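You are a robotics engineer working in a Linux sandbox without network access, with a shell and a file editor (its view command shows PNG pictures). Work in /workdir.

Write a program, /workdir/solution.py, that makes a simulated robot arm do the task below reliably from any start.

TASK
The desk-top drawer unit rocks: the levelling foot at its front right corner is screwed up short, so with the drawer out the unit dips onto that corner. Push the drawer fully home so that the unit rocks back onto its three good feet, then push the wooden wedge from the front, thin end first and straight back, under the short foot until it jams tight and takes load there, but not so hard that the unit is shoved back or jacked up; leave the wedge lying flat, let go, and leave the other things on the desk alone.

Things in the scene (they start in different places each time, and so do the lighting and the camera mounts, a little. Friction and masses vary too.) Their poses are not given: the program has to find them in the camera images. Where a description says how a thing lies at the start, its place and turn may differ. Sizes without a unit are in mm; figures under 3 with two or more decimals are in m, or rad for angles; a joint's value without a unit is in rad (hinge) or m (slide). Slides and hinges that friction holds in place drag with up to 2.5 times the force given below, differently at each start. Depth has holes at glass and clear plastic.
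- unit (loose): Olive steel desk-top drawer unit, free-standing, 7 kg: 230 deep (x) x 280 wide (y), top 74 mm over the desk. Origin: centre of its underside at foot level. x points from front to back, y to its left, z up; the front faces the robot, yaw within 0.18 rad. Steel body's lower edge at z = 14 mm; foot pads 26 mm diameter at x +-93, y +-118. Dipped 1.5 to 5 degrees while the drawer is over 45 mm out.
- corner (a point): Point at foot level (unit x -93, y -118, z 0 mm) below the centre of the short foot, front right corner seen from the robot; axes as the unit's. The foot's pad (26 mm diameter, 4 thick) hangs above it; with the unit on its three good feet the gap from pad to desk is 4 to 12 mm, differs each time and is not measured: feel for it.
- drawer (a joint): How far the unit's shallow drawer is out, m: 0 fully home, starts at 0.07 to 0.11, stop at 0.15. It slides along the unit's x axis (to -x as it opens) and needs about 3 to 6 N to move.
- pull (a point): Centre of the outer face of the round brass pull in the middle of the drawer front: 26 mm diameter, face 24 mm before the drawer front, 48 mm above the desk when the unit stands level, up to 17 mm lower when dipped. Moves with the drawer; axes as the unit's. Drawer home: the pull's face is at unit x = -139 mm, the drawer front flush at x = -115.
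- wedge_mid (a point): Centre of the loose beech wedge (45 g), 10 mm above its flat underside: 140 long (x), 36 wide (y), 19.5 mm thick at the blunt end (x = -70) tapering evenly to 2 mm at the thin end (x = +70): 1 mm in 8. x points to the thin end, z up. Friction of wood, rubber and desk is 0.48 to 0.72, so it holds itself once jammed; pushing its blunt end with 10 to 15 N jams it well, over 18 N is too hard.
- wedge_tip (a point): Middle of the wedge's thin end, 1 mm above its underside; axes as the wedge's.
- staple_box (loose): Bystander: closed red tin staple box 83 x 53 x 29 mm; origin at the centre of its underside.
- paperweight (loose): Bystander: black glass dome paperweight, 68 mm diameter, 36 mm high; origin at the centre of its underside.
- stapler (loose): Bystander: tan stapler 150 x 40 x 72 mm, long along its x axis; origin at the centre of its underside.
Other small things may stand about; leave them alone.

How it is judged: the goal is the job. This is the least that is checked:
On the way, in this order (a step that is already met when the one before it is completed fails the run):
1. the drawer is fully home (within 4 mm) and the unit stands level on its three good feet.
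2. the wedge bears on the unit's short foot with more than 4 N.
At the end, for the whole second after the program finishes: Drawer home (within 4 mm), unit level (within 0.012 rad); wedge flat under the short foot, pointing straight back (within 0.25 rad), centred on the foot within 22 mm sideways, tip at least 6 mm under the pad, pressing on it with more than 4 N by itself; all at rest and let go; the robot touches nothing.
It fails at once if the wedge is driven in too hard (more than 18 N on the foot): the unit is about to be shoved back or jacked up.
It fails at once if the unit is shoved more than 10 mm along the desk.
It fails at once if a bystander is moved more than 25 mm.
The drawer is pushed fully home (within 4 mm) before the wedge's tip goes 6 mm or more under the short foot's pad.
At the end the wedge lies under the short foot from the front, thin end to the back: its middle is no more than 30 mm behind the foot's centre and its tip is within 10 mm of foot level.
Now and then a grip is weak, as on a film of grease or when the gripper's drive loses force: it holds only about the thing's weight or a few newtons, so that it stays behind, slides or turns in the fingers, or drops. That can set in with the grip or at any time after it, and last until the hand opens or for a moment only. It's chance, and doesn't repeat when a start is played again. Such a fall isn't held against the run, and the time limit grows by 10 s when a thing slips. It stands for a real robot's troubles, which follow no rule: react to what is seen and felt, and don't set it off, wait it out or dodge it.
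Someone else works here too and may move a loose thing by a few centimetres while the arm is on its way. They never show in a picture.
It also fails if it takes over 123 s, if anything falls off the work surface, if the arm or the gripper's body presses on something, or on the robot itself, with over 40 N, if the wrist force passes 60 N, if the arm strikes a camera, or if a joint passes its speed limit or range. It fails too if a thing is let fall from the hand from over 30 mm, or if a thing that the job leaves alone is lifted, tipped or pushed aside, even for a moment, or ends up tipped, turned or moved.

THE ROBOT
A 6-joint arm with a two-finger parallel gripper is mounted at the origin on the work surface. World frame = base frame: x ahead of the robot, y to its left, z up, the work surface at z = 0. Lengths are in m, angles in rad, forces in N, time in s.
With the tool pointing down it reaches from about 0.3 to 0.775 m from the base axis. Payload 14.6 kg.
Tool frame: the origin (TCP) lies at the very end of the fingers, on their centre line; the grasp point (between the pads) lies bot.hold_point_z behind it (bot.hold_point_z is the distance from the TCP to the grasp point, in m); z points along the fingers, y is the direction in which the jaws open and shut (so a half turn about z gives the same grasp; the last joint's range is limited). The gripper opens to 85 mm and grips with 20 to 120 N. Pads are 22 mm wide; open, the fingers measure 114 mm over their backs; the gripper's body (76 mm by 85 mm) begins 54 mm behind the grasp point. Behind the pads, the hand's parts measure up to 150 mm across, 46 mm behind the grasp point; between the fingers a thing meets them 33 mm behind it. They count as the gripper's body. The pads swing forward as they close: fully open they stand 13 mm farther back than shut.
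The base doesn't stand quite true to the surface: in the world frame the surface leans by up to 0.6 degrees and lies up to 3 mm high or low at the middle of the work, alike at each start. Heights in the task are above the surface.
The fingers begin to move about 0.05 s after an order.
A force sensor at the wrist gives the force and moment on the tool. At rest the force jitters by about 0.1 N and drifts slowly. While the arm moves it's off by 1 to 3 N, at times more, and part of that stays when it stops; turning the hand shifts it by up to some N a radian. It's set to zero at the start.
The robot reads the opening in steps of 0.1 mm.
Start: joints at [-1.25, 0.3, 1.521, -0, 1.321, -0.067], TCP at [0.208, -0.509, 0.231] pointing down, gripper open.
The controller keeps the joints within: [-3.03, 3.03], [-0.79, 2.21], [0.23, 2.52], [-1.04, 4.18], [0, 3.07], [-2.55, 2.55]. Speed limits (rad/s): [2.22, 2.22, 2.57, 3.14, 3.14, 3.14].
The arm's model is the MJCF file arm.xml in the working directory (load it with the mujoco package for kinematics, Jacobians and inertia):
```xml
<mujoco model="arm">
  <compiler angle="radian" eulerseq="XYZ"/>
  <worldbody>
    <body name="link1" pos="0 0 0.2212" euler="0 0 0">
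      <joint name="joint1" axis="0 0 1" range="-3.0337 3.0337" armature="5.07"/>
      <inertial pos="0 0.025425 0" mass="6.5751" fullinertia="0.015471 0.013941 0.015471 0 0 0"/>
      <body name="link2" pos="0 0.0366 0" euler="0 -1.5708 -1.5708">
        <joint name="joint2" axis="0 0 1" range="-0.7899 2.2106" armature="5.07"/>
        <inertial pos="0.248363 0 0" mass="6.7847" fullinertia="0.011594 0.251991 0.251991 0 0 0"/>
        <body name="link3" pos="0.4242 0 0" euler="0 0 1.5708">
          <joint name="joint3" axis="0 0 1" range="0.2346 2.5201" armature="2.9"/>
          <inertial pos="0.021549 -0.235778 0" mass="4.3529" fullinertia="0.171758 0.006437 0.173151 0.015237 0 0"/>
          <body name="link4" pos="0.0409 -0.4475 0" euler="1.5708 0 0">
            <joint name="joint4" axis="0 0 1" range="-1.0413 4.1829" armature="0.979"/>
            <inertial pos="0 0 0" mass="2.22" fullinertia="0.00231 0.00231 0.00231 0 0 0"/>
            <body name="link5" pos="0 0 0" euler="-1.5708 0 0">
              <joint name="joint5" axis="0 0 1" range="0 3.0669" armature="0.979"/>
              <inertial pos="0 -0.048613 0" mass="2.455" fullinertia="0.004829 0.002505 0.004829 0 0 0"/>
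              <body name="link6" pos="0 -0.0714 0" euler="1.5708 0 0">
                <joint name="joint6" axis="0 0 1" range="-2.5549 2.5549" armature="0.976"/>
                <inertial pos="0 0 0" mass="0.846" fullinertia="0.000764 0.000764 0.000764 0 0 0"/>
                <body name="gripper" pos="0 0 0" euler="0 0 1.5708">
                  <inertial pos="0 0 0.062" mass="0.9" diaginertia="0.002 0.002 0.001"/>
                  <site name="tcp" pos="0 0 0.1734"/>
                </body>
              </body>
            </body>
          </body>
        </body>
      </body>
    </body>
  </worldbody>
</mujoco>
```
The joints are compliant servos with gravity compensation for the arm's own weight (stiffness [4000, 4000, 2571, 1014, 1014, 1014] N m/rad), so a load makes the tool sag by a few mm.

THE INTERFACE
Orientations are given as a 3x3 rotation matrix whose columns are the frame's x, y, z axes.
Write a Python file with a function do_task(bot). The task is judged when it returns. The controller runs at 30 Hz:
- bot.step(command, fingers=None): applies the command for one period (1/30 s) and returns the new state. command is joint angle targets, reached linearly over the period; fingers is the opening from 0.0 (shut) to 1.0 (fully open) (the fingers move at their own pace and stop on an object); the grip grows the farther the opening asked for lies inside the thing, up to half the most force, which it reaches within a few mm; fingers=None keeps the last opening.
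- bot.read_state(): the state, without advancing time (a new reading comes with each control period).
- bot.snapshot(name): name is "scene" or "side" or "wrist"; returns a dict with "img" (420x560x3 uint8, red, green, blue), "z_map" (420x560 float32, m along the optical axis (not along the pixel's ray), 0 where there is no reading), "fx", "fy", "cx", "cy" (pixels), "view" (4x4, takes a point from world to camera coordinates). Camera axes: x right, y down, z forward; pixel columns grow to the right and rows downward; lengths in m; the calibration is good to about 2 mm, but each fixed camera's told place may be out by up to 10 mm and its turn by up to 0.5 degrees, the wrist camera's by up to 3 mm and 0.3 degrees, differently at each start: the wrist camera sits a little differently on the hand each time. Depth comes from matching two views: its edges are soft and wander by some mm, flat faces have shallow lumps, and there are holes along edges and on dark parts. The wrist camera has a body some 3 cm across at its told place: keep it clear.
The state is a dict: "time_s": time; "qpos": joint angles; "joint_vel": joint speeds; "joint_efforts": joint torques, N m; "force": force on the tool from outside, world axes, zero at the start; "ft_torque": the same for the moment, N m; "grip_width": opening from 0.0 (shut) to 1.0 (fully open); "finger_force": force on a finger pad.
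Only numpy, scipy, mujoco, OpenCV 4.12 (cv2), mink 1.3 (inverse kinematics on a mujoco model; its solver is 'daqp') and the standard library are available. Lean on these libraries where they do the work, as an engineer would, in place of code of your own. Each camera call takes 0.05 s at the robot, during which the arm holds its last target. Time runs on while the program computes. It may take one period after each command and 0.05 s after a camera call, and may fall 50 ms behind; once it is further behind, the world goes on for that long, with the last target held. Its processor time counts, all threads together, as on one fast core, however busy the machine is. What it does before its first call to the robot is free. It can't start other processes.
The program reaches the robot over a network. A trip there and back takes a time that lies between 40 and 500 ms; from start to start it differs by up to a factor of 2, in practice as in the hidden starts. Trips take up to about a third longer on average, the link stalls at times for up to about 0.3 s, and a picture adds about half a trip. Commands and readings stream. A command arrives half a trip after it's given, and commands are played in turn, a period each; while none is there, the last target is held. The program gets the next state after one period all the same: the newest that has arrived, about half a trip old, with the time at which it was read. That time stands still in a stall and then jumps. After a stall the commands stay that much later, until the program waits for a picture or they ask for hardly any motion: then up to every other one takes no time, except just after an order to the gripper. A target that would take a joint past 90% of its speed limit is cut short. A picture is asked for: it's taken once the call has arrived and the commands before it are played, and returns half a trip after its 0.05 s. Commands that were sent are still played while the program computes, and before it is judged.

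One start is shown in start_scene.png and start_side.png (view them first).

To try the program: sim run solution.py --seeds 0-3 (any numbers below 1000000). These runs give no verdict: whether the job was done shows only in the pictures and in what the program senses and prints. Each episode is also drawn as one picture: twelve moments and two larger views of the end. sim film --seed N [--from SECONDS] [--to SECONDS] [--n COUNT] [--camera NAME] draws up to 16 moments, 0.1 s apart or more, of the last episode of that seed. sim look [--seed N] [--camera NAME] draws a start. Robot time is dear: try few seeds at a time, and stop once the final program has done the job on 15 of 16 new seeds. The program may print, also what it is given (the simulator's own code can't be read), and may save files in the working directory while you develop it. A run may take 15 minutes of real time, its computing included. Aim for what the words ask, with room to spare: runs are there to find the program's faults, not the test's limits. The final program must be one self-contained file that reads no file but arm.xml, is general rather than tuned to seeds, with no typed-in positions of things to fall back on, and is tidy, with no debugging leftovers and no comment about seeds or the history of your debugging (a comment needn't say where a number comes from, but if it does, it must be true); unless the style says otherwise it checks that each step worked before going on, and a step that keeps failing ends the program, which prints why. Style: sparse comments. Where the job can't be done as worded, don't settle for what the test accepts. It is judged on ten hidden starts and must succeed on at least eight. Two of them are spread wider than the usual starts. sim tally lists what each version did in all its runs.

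View /workdir/start_scene.png

View /workdir/start_side.png

```bash
cd /workdir; ls -la; cat arm.xml; sim --help; nproc; python -V
```

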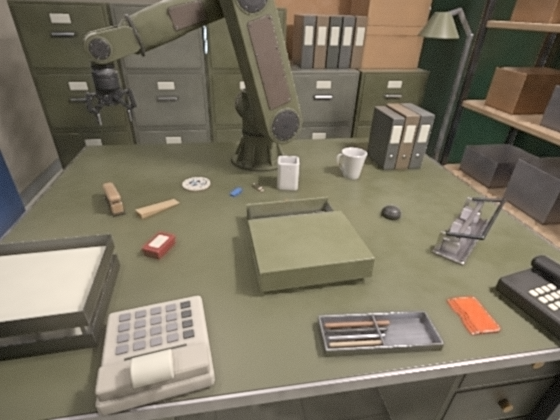

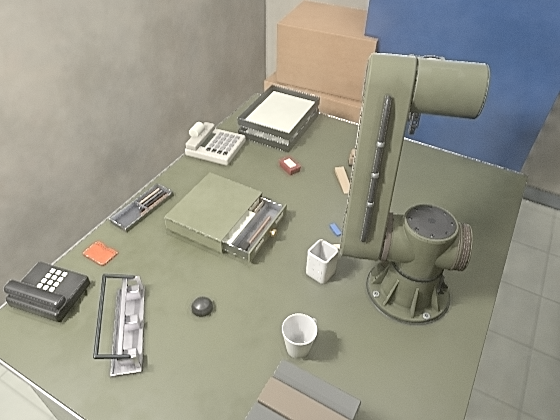

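```text
total 656
drwxr-xr-x  3 agent agent   4096 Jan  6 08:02 .
drwxr-xr-x 23 root  root    4096 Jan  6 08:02 ..
-rw-r--r--  1 agent agent   1960 Jan  1  1970 arm.xml
drwxr-xr-x  2 agent agent   4096 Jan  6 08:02 pics
-rw-r--r--  1 agent agent 326347 Jan  1  1970 start_scene.png
-rw-r--r--  1 agent agent 325261 Jan  1  1970 start_side.png
<mujoco model="arm">
  <compiler angle="radian" eulerseq="XYZ"/>
  <worldbody>
    <body name="link1" pos="0 0 0.2212" euler="0 0 0">
      <joint name="joint1" axis="0 0 1" range="-3.0337 3.0337" armature="5.07"/>
      <inertial pos="0 0.025425 0" mass="6.5751" fullinertia="0.015471 0.013941 0.015471 0 0 0"/>
      <body name="link2" pos="0 0.0366 0" euler="0 -1.5708 -1.5708">
        <joint name="joint2" axis="0 0 1" range="-0.7899 2.2106" armature="5.07"/>
        <inertial pos="0.248363 0 0" mass="6.7847" fullinertia="0.011594 0.251991 0.251991 0 0 0"/>
        <body name="link3" pos="0.4242 0 0" euler="0 0 1.5708">
          <joint name="joint3" axis="0 0 1" range="0.2346 2.5201" armature="2.9"/>
          <inertial pos="0.021549 -0.235778 0" mass="4.3529" fullinertia="0.171758 0.006437 0.173151 0.015237 0 0"/>
          <body name="link4" pos="0.0409 -0.4475 0" euler="1.5708 0 0">
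            <joint name="joint4" axis="0 0 1" range="-1.0413 4.1829" armature="0.979"/>
            <inertial pos="0 0 0" mass="2.22" fullinertia="0.00231 0.00231 0.00231 0 0 0"/>
            <body name="link5" pos="0 0 0" euler="-1.5708 0 0">
              <joint name="joint5" axis="0 0 1" range="0 3.0669" armature="0.979"/>
              <inertial pos="0 -0.048613 0" mass="2.455" fullinertia="0.004829 0.002505 0.004829 0 0 0"/>
              <body name="link6" pos="0 -0.0714 0" euler="1.5708 0 0">
                <joint name="joint6" axis="0 0 1" range="-2.5549 2.5549" armature="0.976"/>
                <inertial pos="0 0 0" mass="0.846" fullinertia="0.000764 0.000764 0.000764 0 0 0"/>
                <body name="gripper" pos="0 0 0" euler="0 0 1.5708">
                  <inertial pos="0 0 0.062" mass="0.9" diaginertia="0.002 0.002 0.001"/>
                  <site name="tcp" pos="0 0 0.1734"/>
                </body>
              </body>
            </body>
          </body>
        </body>
      </body>
    </body>
  </worldbody>
</mujoco>usage: sim [-h] {run,look,film,tally} ...

positional arguments:
  {run,look,film,tally}

options:
  -h, --help            show this help message and exit
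4
Python 3.13.15
```

```bash
cd /workdir; sim run -h; sim look -h; sim film -h; for s in 1 2 3 4 5 6; do sim look --seed $s; done; ls pics
```

```text
usage: sim run [-h] [--seeds SEEDS] [--film] program

positional arguments:
  program

options:
  -h, --help     show this help message and exit
  --seeds SEEDS
  --film
usage: sim look [-h] [--seed SEED] [--camera CAMERA]

options:
  -h, --help       show this help message and exit
  --seed SEED
  --camera CAMERA
usage: sim film [-h] [--seed SEED] [--from START] [--to STOP] [--n N]
                [--camera CAMERA]

options:
  -h, --help       show this help message and exit
  --seed SEED
  --from START
  --to STOP
  --n N
  --camera CAMERA
picture: /workdir/pics/look_1.png
picture: /workdir/pics/look_2.png
picture: /workdir/pics/look_3.png
picture: /workdir/pics/look_4.png
picture: /workdir/pics/look_5.png
picture: /workdir/pics/look_6.png
look_1.png
look_2.png
look_3.png
look_4.png
look_5.png
look_6.png
```

```bash
cd /workdir; python -c "
import cv2,numpy as np
a=[cv2.imread(f'pics/look_{i}.png') for i in range(1,7)]
print(a[0].shape)
cv2.imwrite('pics/m.png',np.vstack([np.hstack(a[:3]),np.hstack(a[3:])]) if a[0].shape[1]<700 else np.vstack(a[:3]))"
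```

View /workdir/pics/m.png

```text
(420, 560, 3)
```

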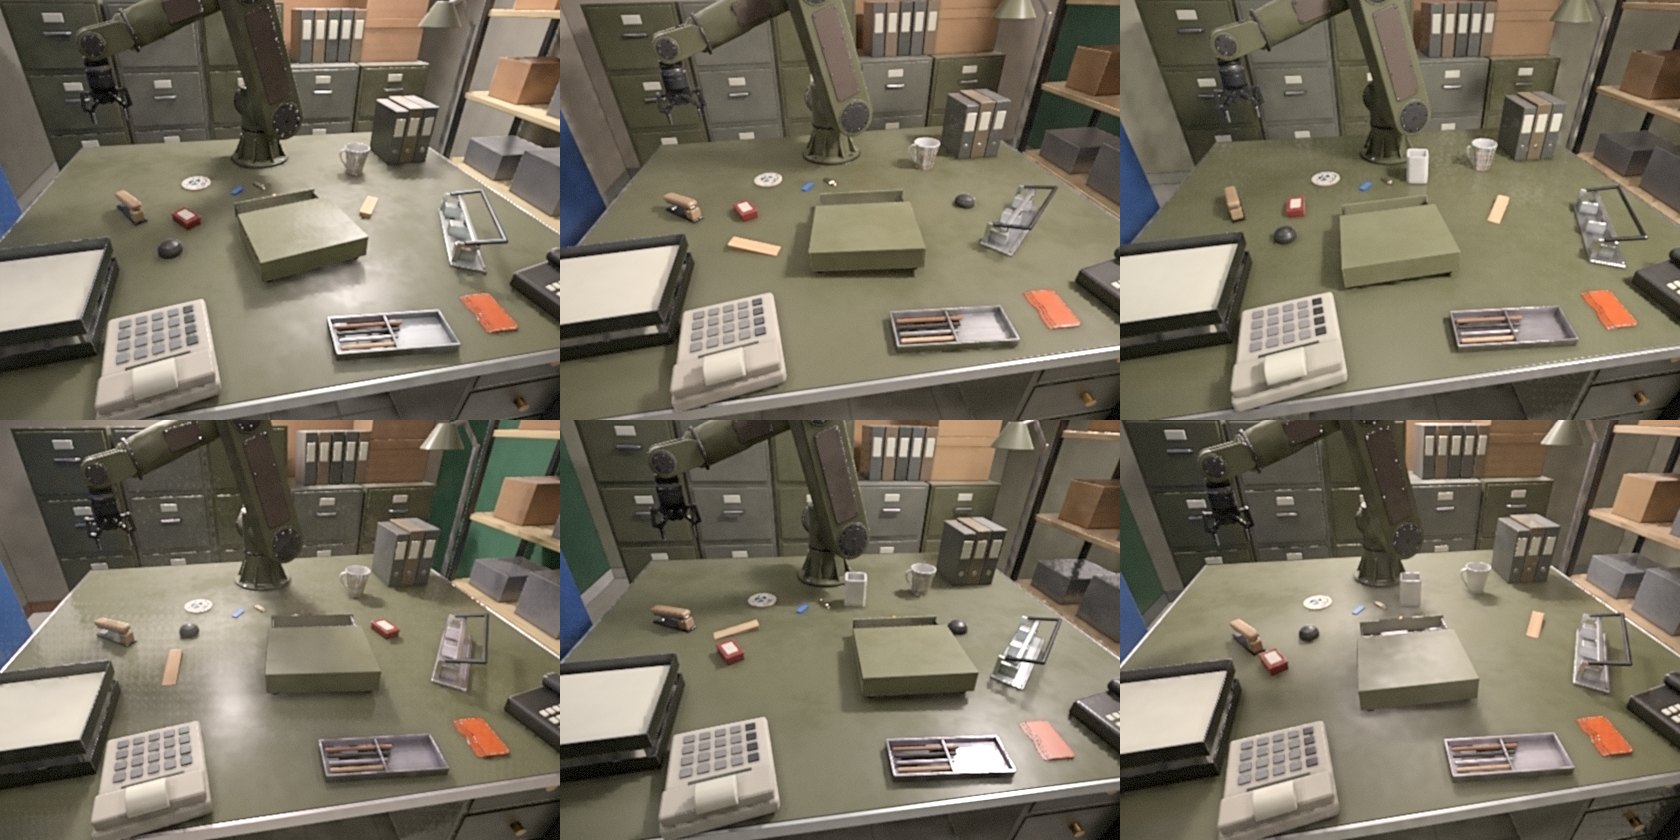

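```bash
cd /workdir; mkdir -p data; cat > probe.py <<'E'
import numpy as np, mujoco, pickle, time, os
from scipy.spatial.transform import Rotation as Rot
m=mujoco.MjModel.from_xml_path('arm.xml'); d=mujoco.MjData(m)
def fk(q):
    d.qpos[:]=q; mujoco.mj_kinematics(m,d); mujoco.mj_comPos(m,d)
    return d.site_xpos[0].copy(), d.site_xmat[0].reshape(3,3).copy()
def ik(p,R,q):
    q=np.array(q,float)
    for i in range(100):
        a,B=fk(q); e=np.r_[p-a,Rot.from_matrix(R@B.T).as_rotvec()]
        if np.linalg.norm(e)<1e-6:break
        J=np.zeros((6,6)); mujoco.mj_jacSite(m,d,J[:3],J[3:],0)
        dq=np.linalg.solve(J.T@J+1e-5*np.eye(6),J.T@e); q+=dq*min(1,.3/abs(dq).max())
    return q
def do_task(bot):
    out={}
    s=bot.read_state(); print(s,bot.hold_point_z); q=np.array(s['qpos'])
    p,R=fk(q); print(p,R)
    def snap(k,n):
        t=bot.read_state()['time_s']; out[k]=bot.snapshot(n); out[k]['q']=bot.read_state()['qpos']; print(k,t,bot.read_state()['time_s'])
    for n in('scene','side','wrist'): snap(n,n)
    T=np.eye(4);T[:3,:3]=R;T[:3,3]=p
    print(np.linalg.inv(T)@np.linalg.inv(out['wrist']['view']))
    for k,a in enumerate([-.6,0,.6]):
        Rn=Rot.from_euler('z',a+1.25-.067).as_matrix()@R
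        qn=ik(np.array([.47*np.cos(a),.47*np.sin(a),.3]),Rn,np.r_[a,q[1:]]); print(qn)
        for u in np.linspace(0,1,45): s=bot.step(q+(qn-q)*u*u*(3-2*u))
        for i in range(12): s=bot.step(qn); 
        print(s['force'],s['qpos']-qn)
        q=qn; snap('w%d'%k,'wrist')
    n=len(os.listdir('data')); pickle.dump(out,open('data/p%d.pkl'%n,'wb'))
E
sim run probe.py --seeds 0-1; ls data
```

```text
seed 0: ran (8.98 s)
  peaks (forces smoothed over 0.04 s; joint_speed as a share of its limit): {'wrist_N': 9.5, 'joint_speed': 0.28}
  printed:
    {'time_s': 0.0, 'qpos': array([-1.24961270e+00,  3.00480525e-01,  1.52162158e+00,  3.91043530e-06,
            1.32069863e+00, -6.66285789e-02]), 'joint_vel': array([ 1.41661654e-03, -8.30834623e-04, -2.84568241e-03, -1.24316558e-03,
           -2.33924115e-03, -6.77939211e-05]), 'joint_efforts': array([ 1.94260018e-01, -5.44621382e+01, -3.60845033e+01, -3.84223847e-02,
            1.10078457e-02,  1.68501127e-02]), 'force': array([0., 0., 0.]), 'ft_torque': array([-6.00675811e-05, -8.45170056e-04,  5.11252156e-04]), 'finger_force': 0.0, 'grip_width': 0.9995316159250586} 0.0187
    [ 0.20789214 -0.5089258   0.23069746] [[ 9.25741780e-01  3.78156062e-01 -3.85909678e-04]
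     [ 3.78156251e-01 -9.25741071e-01  1.14866530e-03]
     [ 7.71223099e-05 -1.20930162e-03 -9.99999266e-01]]
    scene 0.0 0.225
    side 0.225 0.575
    wrist 0.575 0.8917
    [[-3.63831716e-04 -9.56662669e-01 -2.91198224e-01  7.35908075e-02]
     [ 9.99999768e-01 -1.80433808e-04 -6.56656970e-04  1.85670344e-02]
     [ 5.75657205e-04 -2.91198395e-01  9.56662513e-01 -1.42696876e-01]
     [ 0.00000000e+00  0.00000000e+00  0.00000000e+00  1.00000000e+00]]
    [-6.77941620e-01  7.23325972e-02  1.63057002e+00 -1.00223860e-05
      1.43989799e+00 -7.79552143e-02]
    [-1.60841878 -0.17840889 -0.28865442] [ 4.18804281e-04  2.77683751e-04  6.39547480e-04 -2.12143235e-06
     -2.83296337e-06 -3.27150380e-06]
    w0 2.8 3.1
    [-7.79416532e-02  7.23326370e-02  1.63056989e+00 -1.00243562e-05
      1.43989809e+00 -7.79552460e-02]
    [-3.39908188 -1.34621092 -0.31467732] [ 4.13258319e-04  4.42085471e-04  6.22131723e-04 -8.36439093e-06
     -7.22617008e-06 -1.55820923e-05]
    w1 5.0333 5.3417
    [ 5.22058347e-01  7.23326370e-02  1.63056989e+00 -1.00243562e-05
      1.43989809e+00 -7.79552460e-02]
    [-3.79478907 -2.98255071 -0.05563972] [ 5.54777567e-04  4.46780835e-04  6.19795593e-04 -1.11812557e-05
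      8.57188803e-06 -6.82816776e-06]
    w2 7.225 7.6
seed 1: ran (9.15 s)
  peaks (forces smoothed over 0.04 s; joint_speed as a share of its limit): {'wrist_N': 11.98, 'joint_speed': 0.28}
  printed:
    {'time_s': 0.0, 'qpos': array([-1.24959936e+00,  3.00492749e-01,  1.52160298e+00, -9.36603048e-06,
            1.32070240e+00, -6.65932993e-02]), 'joint_vel': array([-0.00052853,  0.00054036, -0.00243082, -0.00018955,  0.0030735 ,
            0.00238654]), 'joint_efforts': array([ 2.03385706e-01, -5.45173212e+01, -3.60636753e+01, -3.21728486e-02,
            5.75103201e-02,  3.92055522e-02]), 'force': array([0., 0., 0.]), 'ft_torque': array([0.009796  , 0.00653029, 0.00369124]), 'finger_force': 0.0, 'grip_width': 0.9995316159250586} 0.0187
    [ 0.207898   -0.50893024  0.23069862] [[ 9.25748830e-01  3.78138793e-01 -3.97306751e-04]
     [ 3.78138996e-01 -9.25748127e-01  1.14212311e-03]
     [ 6.40750746e-05 -1.20755631e-03 -9.99999269e-01]]
    scene 0.0 0.2333
    side 0.2333 0.6167
    wrist 0.6167 0.9333
    [[-3.45214972e-04 -9.56666478e-01 -2.91185732e-01  7.35855137e-02]
     [ 9.99999774e-01 -1.62104335e-04 -6.52968501e-04  1.85598102e-02]
     [ 5.77470607e-04 -2.91185891e-01  9.56666318e-01 -1.42696456e-01]
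     [ 0.00000000e+00  0.00000000e+00  0.00000000e+00  1.00000000e+00]]
    [-6.77934911e-01  7.23315993e-02  1.63057109e+00 -2.29742436e-05
      1.43989517e+00 -7.79281593e-02]
    [ 0.57055052  1.48813782 -0.07294288] [ 4.32306962e-04  2.57739253e-04  6.60945584e-04 -3.51616536e-06
     -9.00090310e-06 -3.87357940e-06]
    w0 2.8667 3.2
    [-7.79349445e-02  7.23316390e-02  1.63057095e+00 -2.29762135e-05
      1.43989527e+00 -7.79281910e-02]
    [0.83571763 2.27330743 0.35710268] [ 7.96240398e-04  4.47487089e-04  6.26144870e-04 -4.65355430e-07
      2.03422220e-05  7.51696799e-06]
    w1 5.0583 5.4667
    [ 5.22065055e-01  7.23316390e-02  1.63057095e+00 -2.29762135e-05
      1.43989527e+00 -7.79281910e-02]
    [-0.09901439  3.26530578  0.20648043] [ 5.28417462e-04  4.18456359e-04  6.29984184e-04 -9.43695576e-06
     -1.52102649e-05 -6.88726570e-06]
    w2 7.3667 7.7583
seed 0 drawn, picture: /workdir/pics/film_2_0.png
seed 1 drawn, picture: /workdir/pics/film_2_1.png
2 run
p0.pkl
p1.pkl
```

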